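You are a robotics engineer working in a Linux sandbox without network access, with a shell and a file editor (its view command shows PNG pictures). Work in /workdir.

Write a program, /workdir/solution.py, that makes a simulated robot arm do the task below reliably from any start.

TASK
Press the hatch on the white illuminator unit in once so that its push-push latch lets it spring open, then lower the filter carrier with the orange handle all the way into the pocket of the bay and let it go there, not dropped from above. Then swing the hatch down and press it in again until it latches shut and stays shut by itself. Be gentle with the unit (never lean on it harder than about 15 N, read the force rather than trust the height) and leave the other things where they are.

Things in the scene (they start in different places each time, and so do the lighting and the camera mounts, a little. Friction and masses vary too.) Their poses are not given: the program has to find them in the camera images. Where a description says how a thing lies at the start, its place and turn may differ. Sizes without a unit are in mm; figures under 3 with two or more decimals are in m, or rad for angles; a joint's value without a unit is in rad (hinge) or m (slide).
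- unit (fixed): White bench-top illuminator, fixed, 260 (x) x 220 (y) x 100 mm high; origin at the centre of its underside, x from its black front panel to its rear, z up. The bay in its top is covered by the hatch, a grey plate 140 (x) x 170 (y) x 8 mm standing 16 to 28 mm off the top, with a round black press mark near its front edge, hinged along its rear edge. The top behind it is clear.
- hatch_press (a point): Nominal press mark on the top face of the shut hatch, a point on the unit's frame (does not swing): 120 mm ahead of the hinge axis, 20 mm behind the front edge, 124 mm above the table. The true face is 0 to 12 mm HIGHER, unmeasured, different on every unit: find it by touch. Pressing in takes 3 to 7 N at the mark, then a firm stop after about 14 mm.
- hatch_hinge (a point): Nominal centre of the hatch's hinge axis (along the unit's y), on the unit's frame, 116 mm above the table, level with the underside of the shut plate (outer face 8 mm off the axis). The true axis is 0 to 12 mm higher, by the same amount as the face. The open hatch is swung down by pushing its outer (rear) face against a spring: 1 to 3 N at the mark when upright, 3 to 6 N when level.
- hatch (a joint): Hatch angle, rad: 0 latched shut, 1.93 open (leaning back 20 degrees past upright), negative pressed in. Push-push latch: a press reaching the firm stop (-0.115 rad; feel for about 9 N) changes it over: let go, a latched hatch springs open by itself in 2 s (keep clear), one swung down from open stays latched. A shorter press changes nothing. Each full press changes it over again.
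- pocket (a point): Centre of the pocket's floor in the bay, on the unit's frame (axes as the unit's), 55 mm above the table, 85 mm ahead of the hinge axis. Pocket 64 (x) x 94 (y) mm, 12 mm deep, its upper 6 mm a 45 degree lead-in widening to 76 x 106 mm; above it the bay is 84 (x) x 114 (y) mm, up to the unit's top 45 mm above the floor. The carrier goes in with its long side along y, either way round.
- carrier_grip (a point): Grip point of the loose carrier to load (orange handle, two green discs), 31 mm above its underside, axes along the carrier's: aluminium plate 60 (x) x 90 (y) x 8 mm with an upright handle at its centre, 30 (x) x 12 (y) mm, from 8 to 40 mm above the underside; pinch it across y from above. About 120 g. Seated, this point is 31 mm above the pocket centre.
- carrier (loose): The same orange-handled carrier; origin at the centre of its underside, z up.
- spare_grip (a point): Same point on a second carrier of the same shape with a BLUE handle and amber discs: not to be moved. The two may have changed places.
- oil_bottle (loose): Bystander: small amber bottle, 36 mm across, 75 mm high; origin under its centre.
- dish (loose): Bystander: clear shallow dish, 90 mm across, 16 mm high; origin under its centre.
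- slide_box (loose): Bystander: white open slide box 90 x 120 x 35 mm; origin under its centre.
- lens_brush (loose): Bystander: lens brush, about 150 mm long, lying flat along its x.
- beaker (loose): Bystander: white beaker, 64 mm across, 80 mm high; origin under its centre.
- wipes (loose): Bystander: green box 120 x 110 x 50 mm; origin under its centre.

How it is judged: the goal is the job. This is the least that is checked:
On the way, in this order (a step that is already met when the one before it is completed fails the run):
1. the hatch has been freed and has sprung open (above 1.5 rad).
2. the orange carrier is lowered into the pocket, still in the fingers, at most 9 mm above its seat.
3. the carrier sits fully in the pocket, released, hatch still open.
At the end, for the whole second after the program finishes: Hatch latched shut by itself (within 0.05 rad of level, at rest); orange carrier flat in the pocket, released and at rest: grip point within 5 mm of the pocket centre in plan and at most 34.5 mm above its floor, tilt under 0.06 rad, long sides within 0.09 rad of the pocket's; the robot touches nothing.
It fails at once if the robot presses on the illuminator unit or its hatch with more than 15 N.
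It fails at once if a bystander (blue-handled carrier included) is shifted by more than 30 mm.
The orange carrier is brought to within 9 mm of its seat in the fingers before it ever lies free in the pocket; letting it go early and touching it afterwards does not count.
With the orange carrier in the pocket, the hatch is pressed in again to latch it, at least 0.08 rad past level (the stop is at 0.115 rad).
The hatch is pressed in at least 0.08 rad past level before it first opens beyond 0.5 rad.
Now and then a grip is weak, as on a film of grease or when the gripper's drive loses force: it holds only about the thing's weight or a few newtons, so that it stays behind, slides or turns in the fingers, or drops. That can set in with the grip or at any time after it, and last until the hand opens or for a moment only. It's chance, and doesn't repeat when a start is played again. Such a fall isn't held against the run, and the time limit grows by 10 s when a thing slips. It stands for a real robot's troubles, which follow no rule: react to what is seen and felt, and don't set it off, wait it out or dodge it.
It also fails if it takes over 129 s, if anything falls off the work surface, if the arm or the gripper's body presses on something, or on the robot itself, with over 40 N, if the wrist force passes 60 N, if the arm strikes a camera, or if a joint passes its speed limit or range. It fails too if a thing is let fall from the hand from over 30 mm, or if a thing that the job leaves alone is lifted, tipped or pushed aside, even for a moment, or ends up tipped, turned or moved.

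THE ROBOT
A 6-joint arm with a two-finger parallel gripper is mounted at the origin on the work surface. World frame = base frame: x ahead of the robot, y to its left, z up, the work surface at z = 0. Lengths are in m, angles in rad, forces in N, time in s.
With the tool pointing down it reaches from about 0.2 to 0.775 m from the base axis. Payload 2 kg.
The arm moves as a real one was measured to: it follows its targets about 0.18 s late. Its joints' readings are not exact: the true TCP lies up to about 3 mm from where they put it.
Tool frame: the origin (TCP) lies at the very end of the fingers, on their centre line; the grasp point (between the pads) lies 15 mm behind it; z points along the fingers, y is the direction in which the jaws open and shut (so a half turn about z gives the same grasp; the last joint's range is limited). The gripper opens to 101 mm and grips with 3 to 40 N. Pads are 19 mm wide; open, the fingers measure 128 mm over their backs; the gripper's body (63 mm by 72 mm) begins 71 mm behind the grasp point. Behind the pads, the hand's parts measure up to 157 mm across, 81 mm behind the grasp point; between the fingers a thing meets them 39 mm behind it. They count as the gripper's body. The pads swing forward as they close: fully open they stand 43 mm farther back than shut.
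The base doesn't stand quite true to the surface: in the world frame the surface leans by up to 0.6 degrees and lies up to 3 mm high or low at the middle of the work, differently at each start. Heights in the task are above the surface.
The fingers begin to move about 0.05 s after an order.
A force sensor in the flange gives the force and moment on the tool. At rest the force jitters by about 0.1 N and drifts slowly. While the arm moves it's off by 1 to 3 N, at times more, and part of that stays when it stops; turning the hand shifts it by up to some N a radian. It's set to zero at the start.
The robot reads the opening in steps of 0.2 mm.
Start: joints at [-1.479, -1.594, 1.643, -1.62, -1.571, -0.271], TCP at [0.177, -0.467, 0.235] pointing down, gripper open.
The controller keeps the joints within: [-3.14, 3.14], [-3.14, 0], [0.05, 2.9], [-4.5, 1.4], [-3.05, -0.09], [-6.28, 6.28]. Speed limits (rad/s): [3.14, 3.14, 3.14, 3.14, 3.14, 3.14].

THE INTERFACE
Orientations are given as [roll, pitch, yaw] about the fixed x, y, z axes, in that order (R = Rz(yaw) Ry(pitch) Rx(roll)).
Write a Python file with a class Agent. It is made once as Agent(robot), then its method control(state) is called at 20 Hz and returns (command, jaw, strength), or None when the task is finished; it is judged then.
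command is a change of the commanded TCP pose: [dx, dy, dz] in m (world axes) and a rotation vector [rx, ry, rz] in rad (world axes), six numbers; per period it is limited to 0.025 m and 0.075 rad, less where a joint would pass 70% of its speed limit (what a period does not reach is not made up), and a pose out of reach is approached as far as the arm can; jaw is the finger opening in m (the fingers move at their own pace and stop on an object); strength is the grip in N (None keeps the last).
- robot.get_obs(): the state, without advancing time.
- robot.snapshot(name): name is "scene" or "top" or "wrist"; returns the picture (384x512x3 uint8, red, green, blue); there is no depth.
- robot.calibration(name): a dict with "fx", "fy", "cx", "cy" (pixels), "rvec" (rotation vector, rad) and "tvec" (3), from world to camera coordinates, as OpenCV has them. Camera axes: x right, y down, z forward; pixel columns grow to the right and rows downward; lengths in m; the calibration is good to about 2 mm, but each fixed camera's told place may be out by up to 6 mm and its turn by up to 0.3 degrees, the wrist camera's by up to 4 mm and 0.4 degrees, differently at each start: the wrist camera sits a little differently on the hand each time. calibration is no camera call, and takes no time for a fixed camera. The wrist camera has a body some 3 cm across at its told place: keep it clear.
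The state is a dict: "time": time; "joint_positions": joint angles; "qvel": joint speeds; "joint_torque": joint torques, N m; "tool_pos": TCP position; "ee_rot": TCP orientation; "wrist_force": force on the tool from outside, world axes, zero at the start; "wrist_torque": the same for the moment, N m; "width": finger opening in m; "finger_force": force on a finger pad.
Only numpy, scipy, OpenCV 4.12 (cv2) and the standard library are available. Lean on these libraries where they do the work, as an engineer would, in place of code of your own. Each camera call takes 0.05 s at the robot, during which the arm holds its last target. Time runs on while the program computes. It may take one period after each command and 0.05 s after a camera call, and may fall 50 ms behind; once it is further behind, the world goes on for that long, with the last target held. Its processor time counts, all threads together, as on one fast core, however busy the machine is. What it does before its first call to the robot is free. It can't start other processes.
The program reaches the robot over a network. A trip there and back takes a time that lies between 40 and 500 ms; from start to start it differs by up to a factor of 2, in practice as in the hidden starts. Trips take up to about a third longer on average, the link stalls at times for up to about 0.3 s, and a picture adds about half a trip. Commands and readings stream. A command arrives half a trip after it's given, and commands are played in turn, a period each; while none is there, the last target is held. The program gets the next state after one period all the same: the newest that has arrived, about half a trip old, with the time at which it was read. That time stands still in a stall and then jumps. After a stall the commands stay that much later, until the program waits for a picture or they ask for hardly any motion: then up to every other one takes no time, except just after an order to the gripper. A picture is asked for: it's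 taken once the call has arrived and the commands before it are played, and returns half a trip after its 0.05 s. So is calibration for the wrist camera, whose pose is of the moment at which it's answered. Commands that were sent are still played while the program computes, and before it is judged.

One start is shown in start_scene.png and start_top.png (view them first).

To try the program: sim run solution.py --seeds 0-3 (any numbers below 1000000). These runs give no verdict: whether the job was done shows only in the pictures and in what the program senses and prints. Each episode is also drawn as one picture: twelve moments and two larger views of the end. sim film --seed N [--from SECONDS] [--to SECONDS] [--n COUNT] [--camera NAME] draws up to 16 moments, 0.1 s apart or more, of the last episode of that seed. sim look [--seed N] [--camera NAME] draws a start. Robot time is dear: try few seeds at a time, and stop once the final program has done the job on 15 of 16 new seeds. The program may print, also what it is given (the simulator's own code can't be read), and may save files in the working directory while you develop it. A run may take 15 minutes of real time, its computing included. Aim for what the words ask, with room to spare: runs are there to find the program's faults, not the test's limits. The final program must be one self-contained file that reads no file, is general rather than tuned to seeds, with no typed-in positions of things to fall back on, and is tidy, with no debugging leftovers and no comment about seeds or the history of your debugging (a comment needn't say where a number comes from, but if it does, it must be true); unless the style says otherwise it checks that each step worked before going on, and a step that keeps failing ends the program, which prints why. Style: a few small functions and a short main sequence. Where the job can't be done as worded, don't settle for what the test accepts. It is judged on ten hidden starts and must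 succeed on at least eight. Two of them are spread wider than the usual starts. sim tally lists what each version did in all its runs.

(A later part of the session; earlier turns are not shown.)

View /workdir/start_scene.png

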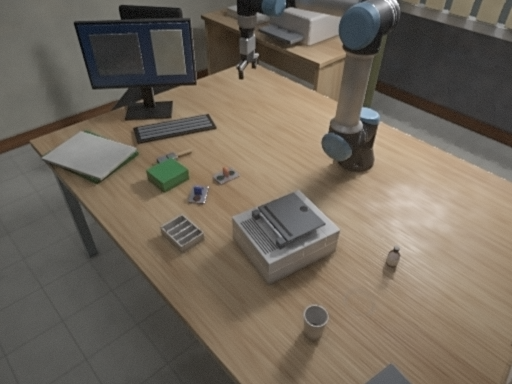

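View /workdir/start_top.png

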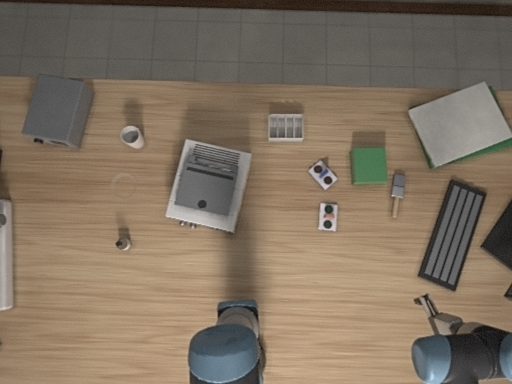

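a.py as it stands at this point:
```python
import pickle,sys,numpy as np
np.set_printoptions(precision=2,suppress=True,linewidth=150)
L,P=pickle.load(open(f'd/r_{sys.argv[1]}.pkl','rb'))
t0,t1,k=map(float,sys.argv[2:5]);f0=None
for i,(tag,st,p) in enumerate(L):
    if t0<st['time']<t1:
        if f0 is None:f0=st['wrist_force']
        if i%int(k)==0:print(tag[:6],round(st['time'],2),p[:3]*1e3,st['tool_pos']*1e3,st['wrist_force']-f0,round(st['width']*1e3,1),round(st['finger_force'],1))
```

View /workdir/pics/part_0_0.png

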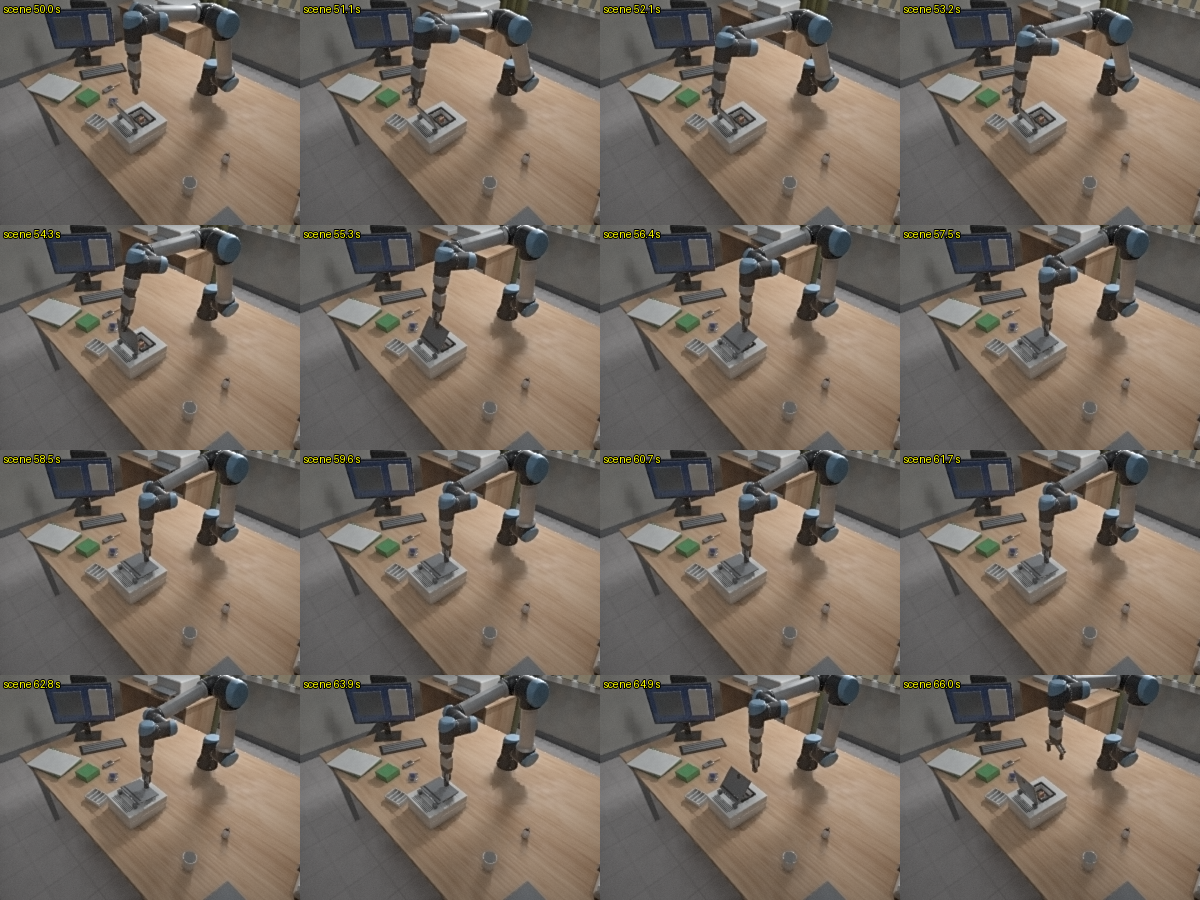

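```bash
cd /workdir; python3 a.py 67324 60.9 64.3 1 | cut -c8- ;echo; python3 a.py 67324 15 16.4 1| cut -c8-; echo;  python3 a.py 67324 79.2 82.6 1| cut -c8-
```

```bash
cd /workdir; cat > b.py <<'E'
import pickle,sys,numpy as np,cv2
L,P=pickle.load(open(f'd/r_{sys.argv[1]}.pkl','rb'))
o=[]
for p in P:
    im=p[0][:,:,::-1].copy();cv2.putText(im,f'{p[-1]:.1f}',(5,20),0,.7,(0,0,255),2);o.append(im)
if len(sys.argv)>2:o=o[int(sys.argv[2]):int(sys.argv[3])]
while len(o)%4:o.append(o[0]*0)
cv2.imwrite('m.png',np.vstack([np.hstack(o[i:i+4]) for i in range(0,len(o),4)]))
E
python3 b.py 67324
```

View /workdir/m.png

```text
60.91 [571.74 -13.92 127.59] [572.03 -13.6  129.97] [0. 0. 0.] 0.0 2.3
60.96 [571.74 -13.91 127.44] [572.03 -13.6  129.81] [ 0.08 -0.22  0.4 ] 0.0 2.3
61.04 [571.74 -13.91 127.29] [572.04 -13.58 129.56] [ 0.29 -0.13  0.05] 0.0 2.2
61.08 [571.74 -13.9  127.13] [572.04 -13.58 129.43] [ 0.2  -0.16 -0.28] 0.0 2.2
61.11 [571.75 -13.9  126.97] [572.04 -13.58 129.33] [ 0.03 -0.28 -0.35] 0.0 2.2
61.2 [571.75 -13.89 126.81] [572.04 -13.57 129.03] [ 0.28  0.04 -0.59] 0.0 2.1
61.25 [571.75 -13.89 126.64] [572.04 -13.56 128.87] [ 0.44 -0.09 -0.42] 0.0 2.1
61.3 [571.75 -13.88 126.48] [572.04 -13.55 128.71] [ 0.4  -0.09 -0.48] 0.0 2.0
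61.34 [571.76 -13.88 126.31] [572.03 -13.54 128.55] [ 0.55  0.42 -0.44] 0.0 2.0
61.4 [571.76 -13.87 126.15] [572.04 -13.53 128.38] [0.09 0.55 0.01] 0.0 2.0
61.45 [571.76 -13.87 126.  ] [572.05 -13.54 128.24] [-0.18  0.47  0.41] 0.0 2.2
61.5 [571.76 -13.86 125.87] [572.07 -13.53 128.13] [-0.38  0.38  1.15] 0.0 2.8
61.52 [571.76 -13.86 125.75] [572.08 -13.53 128.09] [-0.72  0.7   1.62] 0.0 3.0
61.58 [571.76 -13.85 125.65] [572.1  -13.53 127.98] [-1.45  0.86  2.16] 0.0 3.5
61.63 [571.76 -13.84 125.55] [572.1  -13.53 127.87] [-1.18  1.02  2.1 ] 0.0 3.4
61.67 [571.76 -13.84 125.44] [572.11 -13.53 127.76] [-0.98  0.81  1.18] 0.0 3.0
61.71 [571.76 -13.83 125.3 ] [572.09 -13.51 127.57] [-0.77  0.62  0.03] 0.0 2.6
61.79 [571.76 -13.82 125.17] [572.1  -13.51 127.28] [-0.83  0.81  0.84] 0.0 2.9
61.84 [571.76 -13.82 125.08] [572.12 -13.51 127.17] [-1.43  1.15  3.29] 0.0 4.1
61.9 [571.76 -13.81 124.98] [572.13 -13.52 127.04] [-1.16  1.09  1.85] 0.0 3.4
61.94 [571.76 -13.8  124.89] [572.13 -13.5  126.9 ] [-1.1   1.18  2.24] 0.0 3.6
61.98 [571.76 -13.8  124.79] [572.13 -13.48 126.77] [-1.13  1.44  2.02] 0.0 3.6
62.02 [571.76 -13.79 124.7 ] [572.14 -13.49 126.66] [-0.85  1.26  2.42] 0.0 3.7
62.08 [571.76 -13.78 124.63] [572.15 -13.49 126.55] [-1.24  1.38  3.44] 0.0 4.1
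62.13 [571.75 -13.77 124.58] [572.16 -13.48 126.47] [-1.58  1.44  4.11] 0.0 4.4
62.2 [571.75 -13.77 124.58] [572.17 -13.48 126.36] [-2.01  1.38  4.36] 0.0 4.6
62.25 [571.75 -13.77 124.58] [572.17 -13.47 126.26] [-2.06  1.1   4.48] 0.0 4.6
62.3 [571.75 -13.77 124.58] [572.19 -13.47 126.15] [-1.92  1.27  4.49] 0.0 4.6
62.35 [571.75 -13.77 124.58] [572.18 -13.46 126.04] [-2.63  1.15  5.14] 0.0 4.9
62.38 [571.75 -13.77 124.58] [572.19 -13.46 126.  ] [-2.62  1.22  5.58] 0.0 5.1
62.45 [571.75 -13.77 124.58] [572.2  -13.46 125.9 ] [-2.83  1.26  5.97] 0.0 5.3
62.5 [571.75 -13.77 124.58] [572.2  -13.45 125.81] [-2.76  1.09  6.13] 0.0 5.3
62.55 [571.75 -13.77 124.58] [572.19 -13.44 125.72] [-2.99  1.31  6.02] 0.0 5.4
62.6 [571.75 -13.77 124.58] [572.21 -13.44 125.65] [-3.12  1.21  6.07] 0.0 5.5
62.64 [571.75 -13.77 124.58] [572.21 -13.44 125.6 ] [-3.2   1.05  6.72] 0.0 5.6
62.7 [571.75 -13.77 124.58] [572.22 -13.42 125.56] [-3.23  1.01  6.83] 0.0 5.7
62.75 [571.75 -13.77 124.58] [572.22 -13.43 125.55] [-3.44  0.87  6.63] 0.0 5.7
62.8 [571.75 -13.77 124.58] [572.21 -13.43 125.52] [-3.1   1.06  6.68] 0.0 5.7
62.85 [571.75 -13.77 124.58] [572.22 -13.42 125.52] [-3.25  1.06  6.47] 0.0 5.7
62.9 [571.75 -13.77 124.58] [572.22 -13.43 125.51] [-3.32  0.86  6.57] 0.0 5.7
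62.94 [571.75 -13.77 125.07] [572.22 -13.43 125.52] [-3.38  1.25  6.79] 0.0 5.8
62.99 [571.75 -13.77 126.49] [572.22 -13.43 125.52] [-3.41  1.11  6.61] 0.0 5.8
63.05 [571.75 -13.77 128.7 ] [572.22 -13.43 125.52] [-3.49  1.18  7.02] 0.0 5.7
63.1 [571.75 -13.77 131.49] [572.22 -13.43 125.51] [-3.41  1.22  6.78] 0.0 5.7
63.15 [571.75 -13.77 134.58] [572.22 -13.43 125.52] [-3.36  1.09  6.87] 0.0 5.7
63.2 [571.75 -13.77 137.67] [572.22 -13.43 125.51] [-3.42  1.04  6.78] 0.0 5.8
63.25 [571.75 -13.77 140.46] [572.22 -13.43 125.52] [-3.36  1.12  6.72] 0.0 5.8
63.3 [571.75 -13.77 142.67] [572.23 -13.43 125.52] [-3.2   1.11  6.7 ] 0.0 5.7
63.34 [571.75 -13.77 144.09] [572.23 -13.43 125.52] [-3.27  1.09  6.88] 0.0 5.7
63.38 [571.75 -13.77 144.58] [572.22 -13.43 125.53] [-3.11  1.13  6.71] 0.0 5.7
63.44 [571.   -13.74 145.02] [572.17 -13.42 125.71] [-2.97  1.21  6.09] 0.0 5.4
63.5 [568.79 -13.62 146.31] [572.13 -13.42 126.36] [-2.41  0.29  3.82] 0.0 4.4
63.55 [565.22 -13.43 148.4 ] [572.08 -13.41 127.45] [-1.6   0.22  0.44] 0.0 2.8
63.58 [560.47 -13.18 151.17] [572.03 -13.41 128.46] [-0.37  0.49 -0.37] 0.0 2.3
63.65 [554.79 -12.89 154.49] [571.99 -13.43 131.21] [-0.51 -0.52 -1.56] 0.0 1.9
63.69 [548.46 -12.55 158.19] [572.01 -13.48 133.31] [-0.41 -0.82 -1.13] 0.0 2.0
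63.73 [541.8  -12.21 162.08] [572.06 -13.51 135.55] [-0.05  0.07 -1.77] 0.0 2.1
63.8 [535.13 -11.86 165.97] [572.16 -13.55 138.95] [ 1.61 -0.46 -2.24] 0.0 1.7
63.85 [528.8  -11.52 169.67] [572.26 -13.61 141.08] [ 1.68 -0.37 -1.77] 0.0 1.8
63.89 [523.12 -11.23 172.99] [572.3  -13.65 142.46] [ 2.77 -0.82 -1.89] 0.0 1.9
63.95 [518.37 -10.98 175.76] [571.97 -13.75 143.94] [ 3.64 -1.33 -1.43] 0.0 1.8
63.98 [514.8  -10.79 177.85] [571.34 -13.74 144.71] [ 3.4  -2.21 -1.86] 0.0 1.8
64.04 [512.59 -10.68 179.14] [569.26 -13.69 146.32] [ 3.52 -2.2  -1.7 ] 0.0 1.7
64.1 [511.84 -10.64 179.58] [565.75 -13.54 148.48] [ 2.88 -2.54 -3.07] -0.0 1.6
64.14 [511.84 -10.64 180.8 ] [562.47 -13.4  150.5 ] [ 2.12 -1.8  -2.36] -0.0 1.4
64.18 [511.84 -10.64 184.42] [558.51 -13.19 152.83] [ 1.77 -2.44 -3.11] -0.0 1.2
64.22 [511.84 -10.64 190.27] [554.06 -12.97 155.44] [ 1.78 -2.78 -3.33] -0.0 1.1
64.26 [511.84 -10.64 198.1 ] [550.24 -12.77 157.71] [ 0.76 -2.68 -3.08] -0.0 1.1

15.04 [568.22 -13.97 126.42] [568.24 -13.89 128.83] [0. 0. 0.] 0.0 1.9
15.09 [568.21 -13.97 126.24] [568.24 -13.88 128.64] [0.03 0.09 0.39] 0.0 1.9
15.14 [568.21 -13.96 126.05] [568.24 -13.88 128.46] [-0.22  0.06  0.1 ] 0.0 1.9
15.19 [568.2  -13.96 125.86] [568.24 -13.88 128.27] [0.32 0.07 0.37] 0.0 1.8
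15.22 [568.2  -13.96 125.68] [568.24 -13.88 128.14] [ 0.21 -0.13  0.51] 0.0 1.8
15.28 [568.19 -13.95 125.5 ] [568.23 -13.87 127.96] [ 0.44 -0.29  0.3 ] 0.0 1.9
15.33 [568.19 -13.95 125.33] [568.24 -13.86 127.77] [ 0.08 -0.08  1.26] 0.0 2.4
15.37 [568.18 -13.95 125.19] [568.25 -13.86 127.68] [-0.63  0.06  2.67] 0.0 3.2
15.44 [568.18 -13.94 125.05] [568.27 -13.9  127.52] [-0.81 -0.52  2.35] 0.0 3.0
15.49 [568.17 -13.94 124.91] [568.25 -13.85 127.28] [-0.47  0.08  1.59] 0.0 2.6
15.53 [568.17 -13.94 124.76] [568.26 -13.82 127.14] [-0.45  0.02  1.65] 0.0 2.8
15.59 [568.16 -13.93 124.62] [568.26 -13.88 126.88] [-0.01 -0.9   1.84] 0.0 2.8
15.64 [568.15 -13.93 124.5 ] [568.28 -13.84 126.74] [-0.01  0.21  3.29] 0.0 3.6
15.68 [568.15 -13.93 124.39] [568.28 -13.82 126.63] [0.23 0.16 3.22] 0.0 3.5
15.74 [568.15 -13.92 124.28] [568.28 -13.87 126.43] [ 0.34 -0.02  3.29] 0.0 3.5
15.78 [568.14 -13.92 124.18] [568.29 -13.86 126.32] [-0.16  0.66  3.54] 0.0 3.9
15.82 [568.13 -13.91 124.09] [568.29 -13.82 126.17] [-0.51  0.38  3.79] 0.0 4.0
15.89 [568.13 -13.91 124.01] [568.3  -13.86 125.98] [-0.81  0.49  4.76] 0.0 4.4
15.94 [568.12 -13.9  123.95] [568.31 -13.84 125.87] [-1.03  1.23  5.17] 0.0 4.6
15.99 [568.11 -13.9  123.9 ] [568.32 -13.84 125.76] [-1.17  0.79  5.16] 0.0 4.5
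16.03 [568.11 -13.89 123.85] [568.31 -13.86 125.64] [-0.87  0.73  5.57] 0.0 4.7
16.09 [568.11 -13.89 123.85] [568.32 -13.83 125.51] [-1.27  1.12  6.21] 0.0 5.0
16.13 [568.11 -13.89 123.85] [568.32 -13.84 125.41] [-1.49  0.88  6.2 ] 0.0 5.1
16.18 [568.11 -13.89 123.85] [568.33 -13.83 125.3 ] [-1.48  0.81  6.53] 0.0 5.3
16.24 [568.11 -13.89 123.85] [568.34 -13.84 125.2 ] [-1.59  0.85  7.07] 0.0 5.4
16.27 [568.11 -13.89 123.85] [568.33 -13.82 125.13] [-1.52  0.85  7.14] 0.0 5.4
16.32 [568.11 -13.89 123.85] [568.35 -13.83 125.07] [-1.93  0.96  7.37] 0.0 5.6
16.39 [568.11 -13.89 123.85] [568.35 -13.81 124.95] [-2.15  0.76  7.88] 0.0 5.8

79.21 [571.65 -13.95 127.96] [572.   -13.63 129.82] [0. 0. 0.] 0.0 2.3
79.28 [571.65 -13.95 127.8 ] [572.   -13.6  129.68] [ 0.19  0.1  -0.16] 0.0 2.2
79.33 [571.65 -13.94 127.63] [572.   -13.6  129.62] [ 0.15  0.05 -0.51] 0.0 2.2
79.37 [571.65 -13.93 127.46] [572.   -13.62 129.59] [ 0.29  0.07 -0.37] 0.0 2.1
79.42 [571.65 -13.93 127.3 ] [572.   -13.61 129.51] [ 0.66 -0.27 -0.43] 0.0 2.1
79.46 [571.65 -13.92 127.13] [572.   -13.61 129.46] [ 0.53 -0.07 -0.41] 0.0 2.1
79.46 [571.65 -13.92 127.13] [572.   -13.61 129.46] [ 0.53 -0.07 -0.41] 0.0 2.1
79.46 [571.65 -13.92 127.13] [572.   -13.61 129.46] [ 0.53 -0.07 -0.41] 0.0 2.1
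79.62 [571.65 -13.91 126.96] [572.   -13.59 129.05] [ 0.83 -0.15 -0.31] 0.0 2.1
79.67 [571.65 -13.91 126.8 ] [572.   -13.59 128.93] [ 0.75 -0.4  -0.19] 0.0 2.1
79.72 [571.65 -13.9  126.63] [572.01 -13.58 128.84] [ 0.7  -0.45 -0.27] 0.0 2.0
79.78 [571.66 -13.9  126.46] [572.01 -13.58 128.74] [ 0.89 -0.61 -0.39] 0.0 1.9
79.81 [571.66 -13.89 126.3 ] [572.   -13.58 128.66] [ 0.99 -0.6  -0.41] 0.0 1.9
79.87 [571.66 -13.89 126.13] [572.01 -13.57 128.53] [ 0.68 -0.53 -0.23] 0.0 2.0
79.9 [571.66 -13.88 125.97] [572.01 -13.57 128.44] [ 0.79 -0.2  -0.07] 0.0 2.1
79.97 [571.66 -13.87 125.83] [572.04 -13.55 128.27] [ 0.16 -0.2   1.26] 0.0 2.9
80.02 [571.66 -13.87 125.71] [572.06 -13.57 128.21] [-0.24 -0.32  1.65] 0.0 3.3
80.07 [571.66 -13.86 125.6 ] [572.06 -13.56 128.1 ] [-0.37 -0.59  2.34] 0.0 3.5
80.12 [571.66 -13.86 125.48] [572.06 -13.55 127.95] [ 0.14 -0.47  1.15] 0.0 3.0
80.17 [571.66 -13.85 125.34] [572.05 -13.54 127.81] [ 0.42 -0.6  -0.43] 0.0 2.3
80.22 [571.66 -13.85 125.19] [572.04 -13.51 127.59] [ 0.53 -0.27  0.29] 0.0 2.5
80.27 [571.66 -13.84 125.04] [572.05 -13.53 127.48] [ 0.31 -0.51  0.61] 0.0 2.7
80.31 [571.66 -13.83 124.94] [572.08 -13.52 127.41] [-0.52  0.09  3.22] 0.0 4.0
80.36 [571.66 -13.83 124.83] [572.08 -13.53 127.34] [-0.34 -0.71  1.38] 0.0 3.1
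80.42 [571.66 -13.82 124.73] [572.08 -13.49 127.08] [0.47 0.09 2.09] 0.0 3.4
80.47 [571.66 -13.82 124.62] [572.09 -13.51 126.93] [ 0.61 -0.54  1.92] 0.0 3.1
80.53 [571.66 -13.81 124.53] [572.1  -13.52 126.78] [ 0.01 -0.46  2.59] 0.0 3.7
80.58 [571.66 -13.8  124.46] [572.11 -13.48 126.68] [-0.14  0.16  3.47] 0.0 4.1
80.62 [571.66 -13.8  124.39] [572.13 -13.49 126.58] [-0.48 -0.56  3.46] 0.0 4.2
80.67 [571.66 -13.79 124.33] [572.13 -13.5  126.44] [-0.62 -0.06  3.74] 0.0 4.4
80.72 [571.66 -13.79 124.28] [572.14 -13.48 126.31] [-0.93  0.14  4.06] 0.0 4.5
80.77 [571.66 -13.78 124.23] [572.14 -13.49 126.17] [-0.54 -0.01  3.91] 0.0 4.5
80.82 [571.66 -13.78 124.23] [572.15 -13.49 126.05] [-1.14  0.39  4.86] 0.0 4.9
80.88 [571.66 -13.78 124.23] [572.17 -13.46 125.95] [-1.57  0.27  5.47] 0.0 5.2
80.92 [571.66 -13.78 124.23] [572.16 -13.47 125.86] [-1.7   0.09  5.39] 0.0 5.2
80.97 [571.66 -13.78 124.23] [572.17 -13.47 125.74] [-1.68  0.43  5.78] 0.0 5.4
81.03 [571.66 -13.78 124.23] [572.19 -13.45 125.64] [-1.59 -0.05  5.74] 0.0 5.5
81.08 [571.66 -13.78 124.23] [572.19 -13.47 125.55] [-2.08 -0.06  6.05] 0.0 5.6
81.11 [571.66 -13.78 124.23] [572.19 -13.46 125.49] [-2.08  0.06  6.56] 0.0 5.8
81.15 [571.66 -13.78 124.23] [572.19 -13.44 125.43] [-2.34 -0.14  6.64] 0.0 5.9
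81.22 [571.66 -13.78 124.23] [572.2  -13.45 125.36] [-2.22 -0.09  6.59] 0.0 5.9
81.28 [571.66 -13.78 124.23] [572.2  -13.44 125.31] [-2.37  0.26  6.85] 0.0 6.0
81.33 [571.66 -13.78 124.23] [572.2  -13.44 125.28] [-2.25  0.35  6.95] 0.0 6.0
81.38 [571.66 -13.78 124.23] [572.21 -13.44 125.27] [-2.3   0.26  7.16] 0.0 6.1
81.42 [571.66 -13.78 124.23] [572.2  -13.44 125.26] [-2.27  0.27  7.42] 0.0 6.1
81.47 [571.66 -13.78 124.23] [572.2  -13.43 125.25] [-2.54  0.29  7.13] 0.0 6.1
81.53 [571.66 -13.78 124.23] [572.21 -13.45 125.26] [-2.41  0.43  7.07] 0.0 6.1
81.57 [571.66 -13.78 124.63] [572.21 -13.44 125.25] [-2.32  0.46  7.35] 0.0 6.1
81.62 [571.66 -13.78 125.81] [572.21 -13.43 125.26] [-2.5   0.46  7.44] 0.0 6.1
81.67 [571.66 -13.78 127.68] [572.21 -13.44 125.26] [-2.53  0.61  7.52] 0.0 6.1
81.72 [571.66 -13.78 130.07] [572.22 -13.44 125.26] [-2.4   0.33  7.29] 0.0 6.1
81.78 [571.66 -13.78 132.8 ] [572.2  -13.44 125.26] [-2.53  0.45  7.35] 0.0 6.1
81.83 [571.66 -13.78 135.65] [572.2  -13.44 125.25] [-2.28  0.35  7.18] 0.0 6.1
81.88 [571.66 -13.78 138.38] [572.2  -13.44 125.25] [-2.26  0.29  7.37] 0.0 6.1
81.92 [571.66 -13.78 140.78] [572.21 -13.43 125.25] [-2.34  0.35  7.59] 0.0 6.1
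81.97 [571.66 -13.78 142.64] [572.21 -13.44 125.25] [-2.5   0.29  7.42] 0.0 6.1
82.02 [571.66 -13.78 143.82] [572.2  -13.43 125.3 ] [-2.36  0.1   7.12] 0.0 6.0
82.07 [571.66 -13.78 144.23] [572.15 -13.41 125.51] [-2.2  -0.37  6.22] 0.0 5.7
82.12 [570.91 -13.74 144.67] [572.12 -13.43 126.21] [-1.58 -0.34  3.9 ] 0.0 4.6
82.17 [568.69 -13.62 145.96] [572.06 -13.43 127.26] [-0.61 -0.38  1.37] 0.0 3.1
82.22 [565.12 -13.44 148.04] [572.   -13.42 128.48] [ 0.74 -0.21 -0.17] 0.0 2.3
82.25 [560.38 -13.19 150.82] [571.98 -13.41 129.7 ] [ 1.07 -0.28 -1.73] 0.0 2.1
82.29 [554.7  -12.89 154.13] [571.97 -13.45 131.49] [ 1.08 -0.64 -1.24] 0.0 1.9
82.37 [548.37 -12.56 157.83] [572.02 -13.52 135.14] [ 0.93 -1.34 -1.86] 0.0 2.1
82.42 [541.7  -12.21 161.73] [572.1  -13.55 137.96] [ 0.77 -1.6  -1.7 ] 0.0 1.8
82.46 [535.04 -11.86 165.62] [572.15 -13.58 139.43] [ 1.7  -1.72 -1.62] 0.0 1.7
82.51 [528.7  -11.53 169.32] [572.24 -13.63 141.31] [ 2.83 -2.79 -1.12] 0.0 1.9
82.58 [523.02 -11.23 172.64] [572.2  -13.7  143.11] [ 3.87 -2.89 -1.66] 0.0 1.8
```

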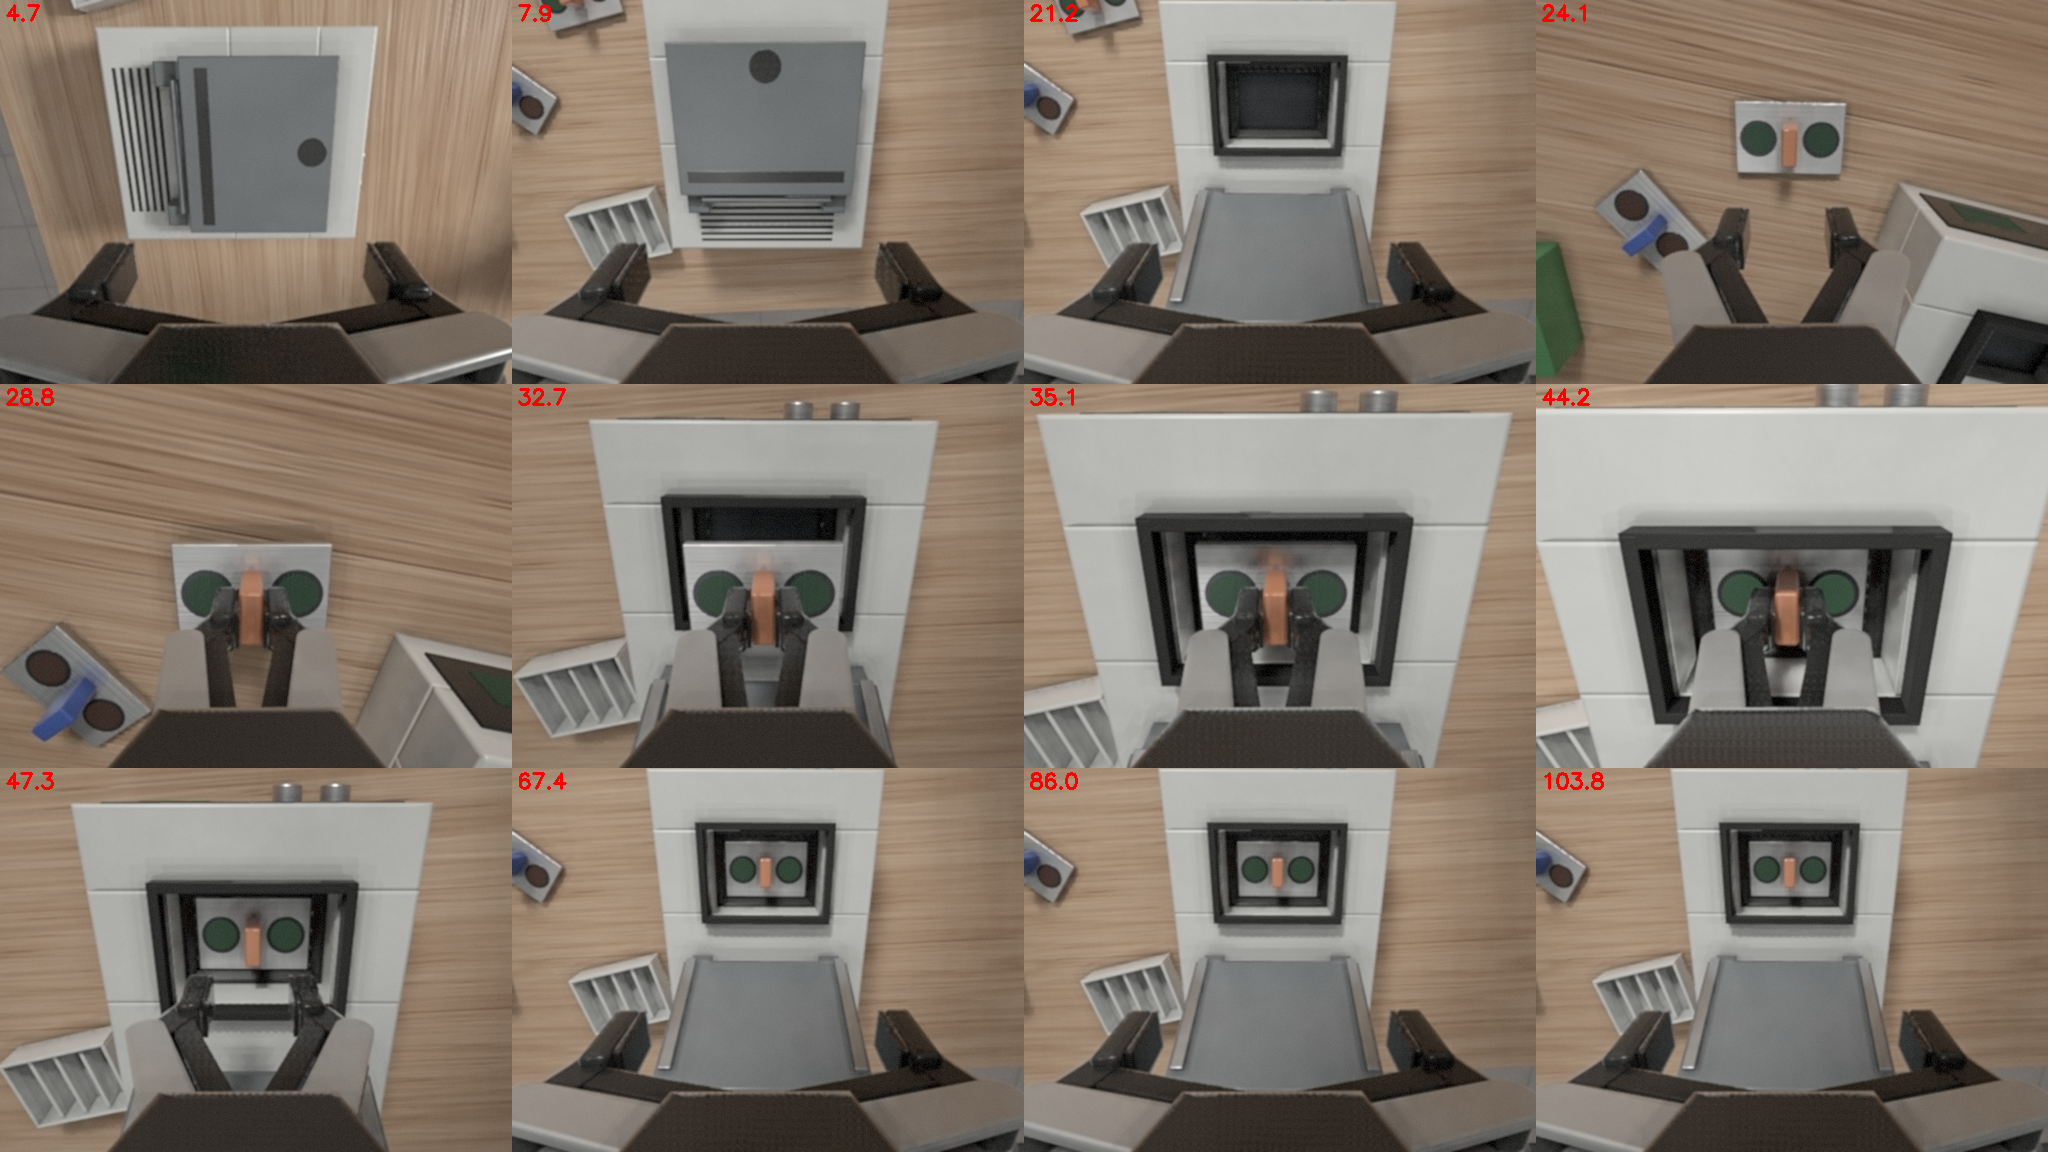

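```bash
cd /workdir; cat > exp.py <<'E'
def job(arm):
    view = arm.look_from_top()
    face = spot_unit(view)
    hinge = yield from locate_hinge(arm, face)
    hinge, rim, top = yield from open_hatch(arm, hinge)
    arm.jaw=0
    yield from arm.wait(1.5)
    zero = yield from arm.mean_force()
    yield from swing_hatch_down(arm, hinge, zero)
    for force,v in ((7.5,.005),(7.5,.005),(7.5,.015),(7.5,.015)):
        felt = yield from arm.feel_down(zero, force, 5.5e-4, hinge[2] - 0.02)
        t=arm.state['time']
        yield from arm.move(at_height(arm.pose,hinge[2]+.014),v)
        print(force,v,t,arm.state['time'],(yield from arm.mean_force())-zero,arm.state['finger_force'])
E
cat solution.py devtail.py exp.py > dev.py; sim run dev.py --seeds 0
```

```text
seed 0: ran (84.32 s, 0.12 s of it while the program computed)
  peaks (forces smoothed over 0.04 s; joint_speed as a share of its limit): {'wrist_N': 12.02, 'joint_speed': 0.39}
  printed:
      search 0.83 [626.   -18.   130.     0.     0.    -5.73]
      search 0.83 [626.   -18.   130.     0.     0.    -3.44]
    0.2 locate_hinge eye [-83.16   3.62 173.24]
      fit HATCH [691.47 -19.12 138.91  -0.    -0.    -3.34] [-4.41  3.08  8.91]
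      fit HATCH [692.9  -20.81 138.84   0.    -0.    -3.  ] [-2.97  1.38  8.84]
    7.8 open_hatch eye [-84.73   3.66 173.24]
    9.9 press_hatch eye [-84.73   3.66 173.24]
      feel [-4.21  2.8  11.44] z 124.9 lowest 110.84 peak 12.7 dt 7.0
      fit RIM [605.82 -16.04 119.57   0.    -0.    -3.2 ] [-0.64  0.19  0.73]
      fit TOP [605.82 -16.21 104.98   0.    -0.    -2.99] [-0.   -0.17  4.98]
    23.1 swing_hatch_down eye [-84.73   3.66 174.1 ]
      feel [-0.6   1.79  8.12] z 126.92 lowest 111.7 peak 8.9 dt 7.3
    7.5 0.005 37.9417 41.85 [4.63 0.51 3.07] 1.970015054281362
      feel [-1.72  1.18  8.8 ] z 126.08 lowest 111.7 peak 9.1 dt 10.8
    7.5 0.005 52.8917 57.0083 [ 4.04 -0.41  3.91] 1.9518907740712166
      feel [-1.13  1.06  9.65] z 126.29 lowest 111.7 peak 9.8 dt 10.8
    7.5 0.015 68.0 69.7583 [ 5.06 -0.6   3.11] 1.9589840622955985
      feel [-0.98  0.89  8.84] z 126.48 lowest 111.7 peak 9.1 dt 10.6
    7.5 0.015 80.6 82.4083 [ 4.92 -1.18  3.66] 1.9494128302903846
    id 68317
seed 0 drawn, picture: /workdir/pics/film_21_0.png
1 run
```

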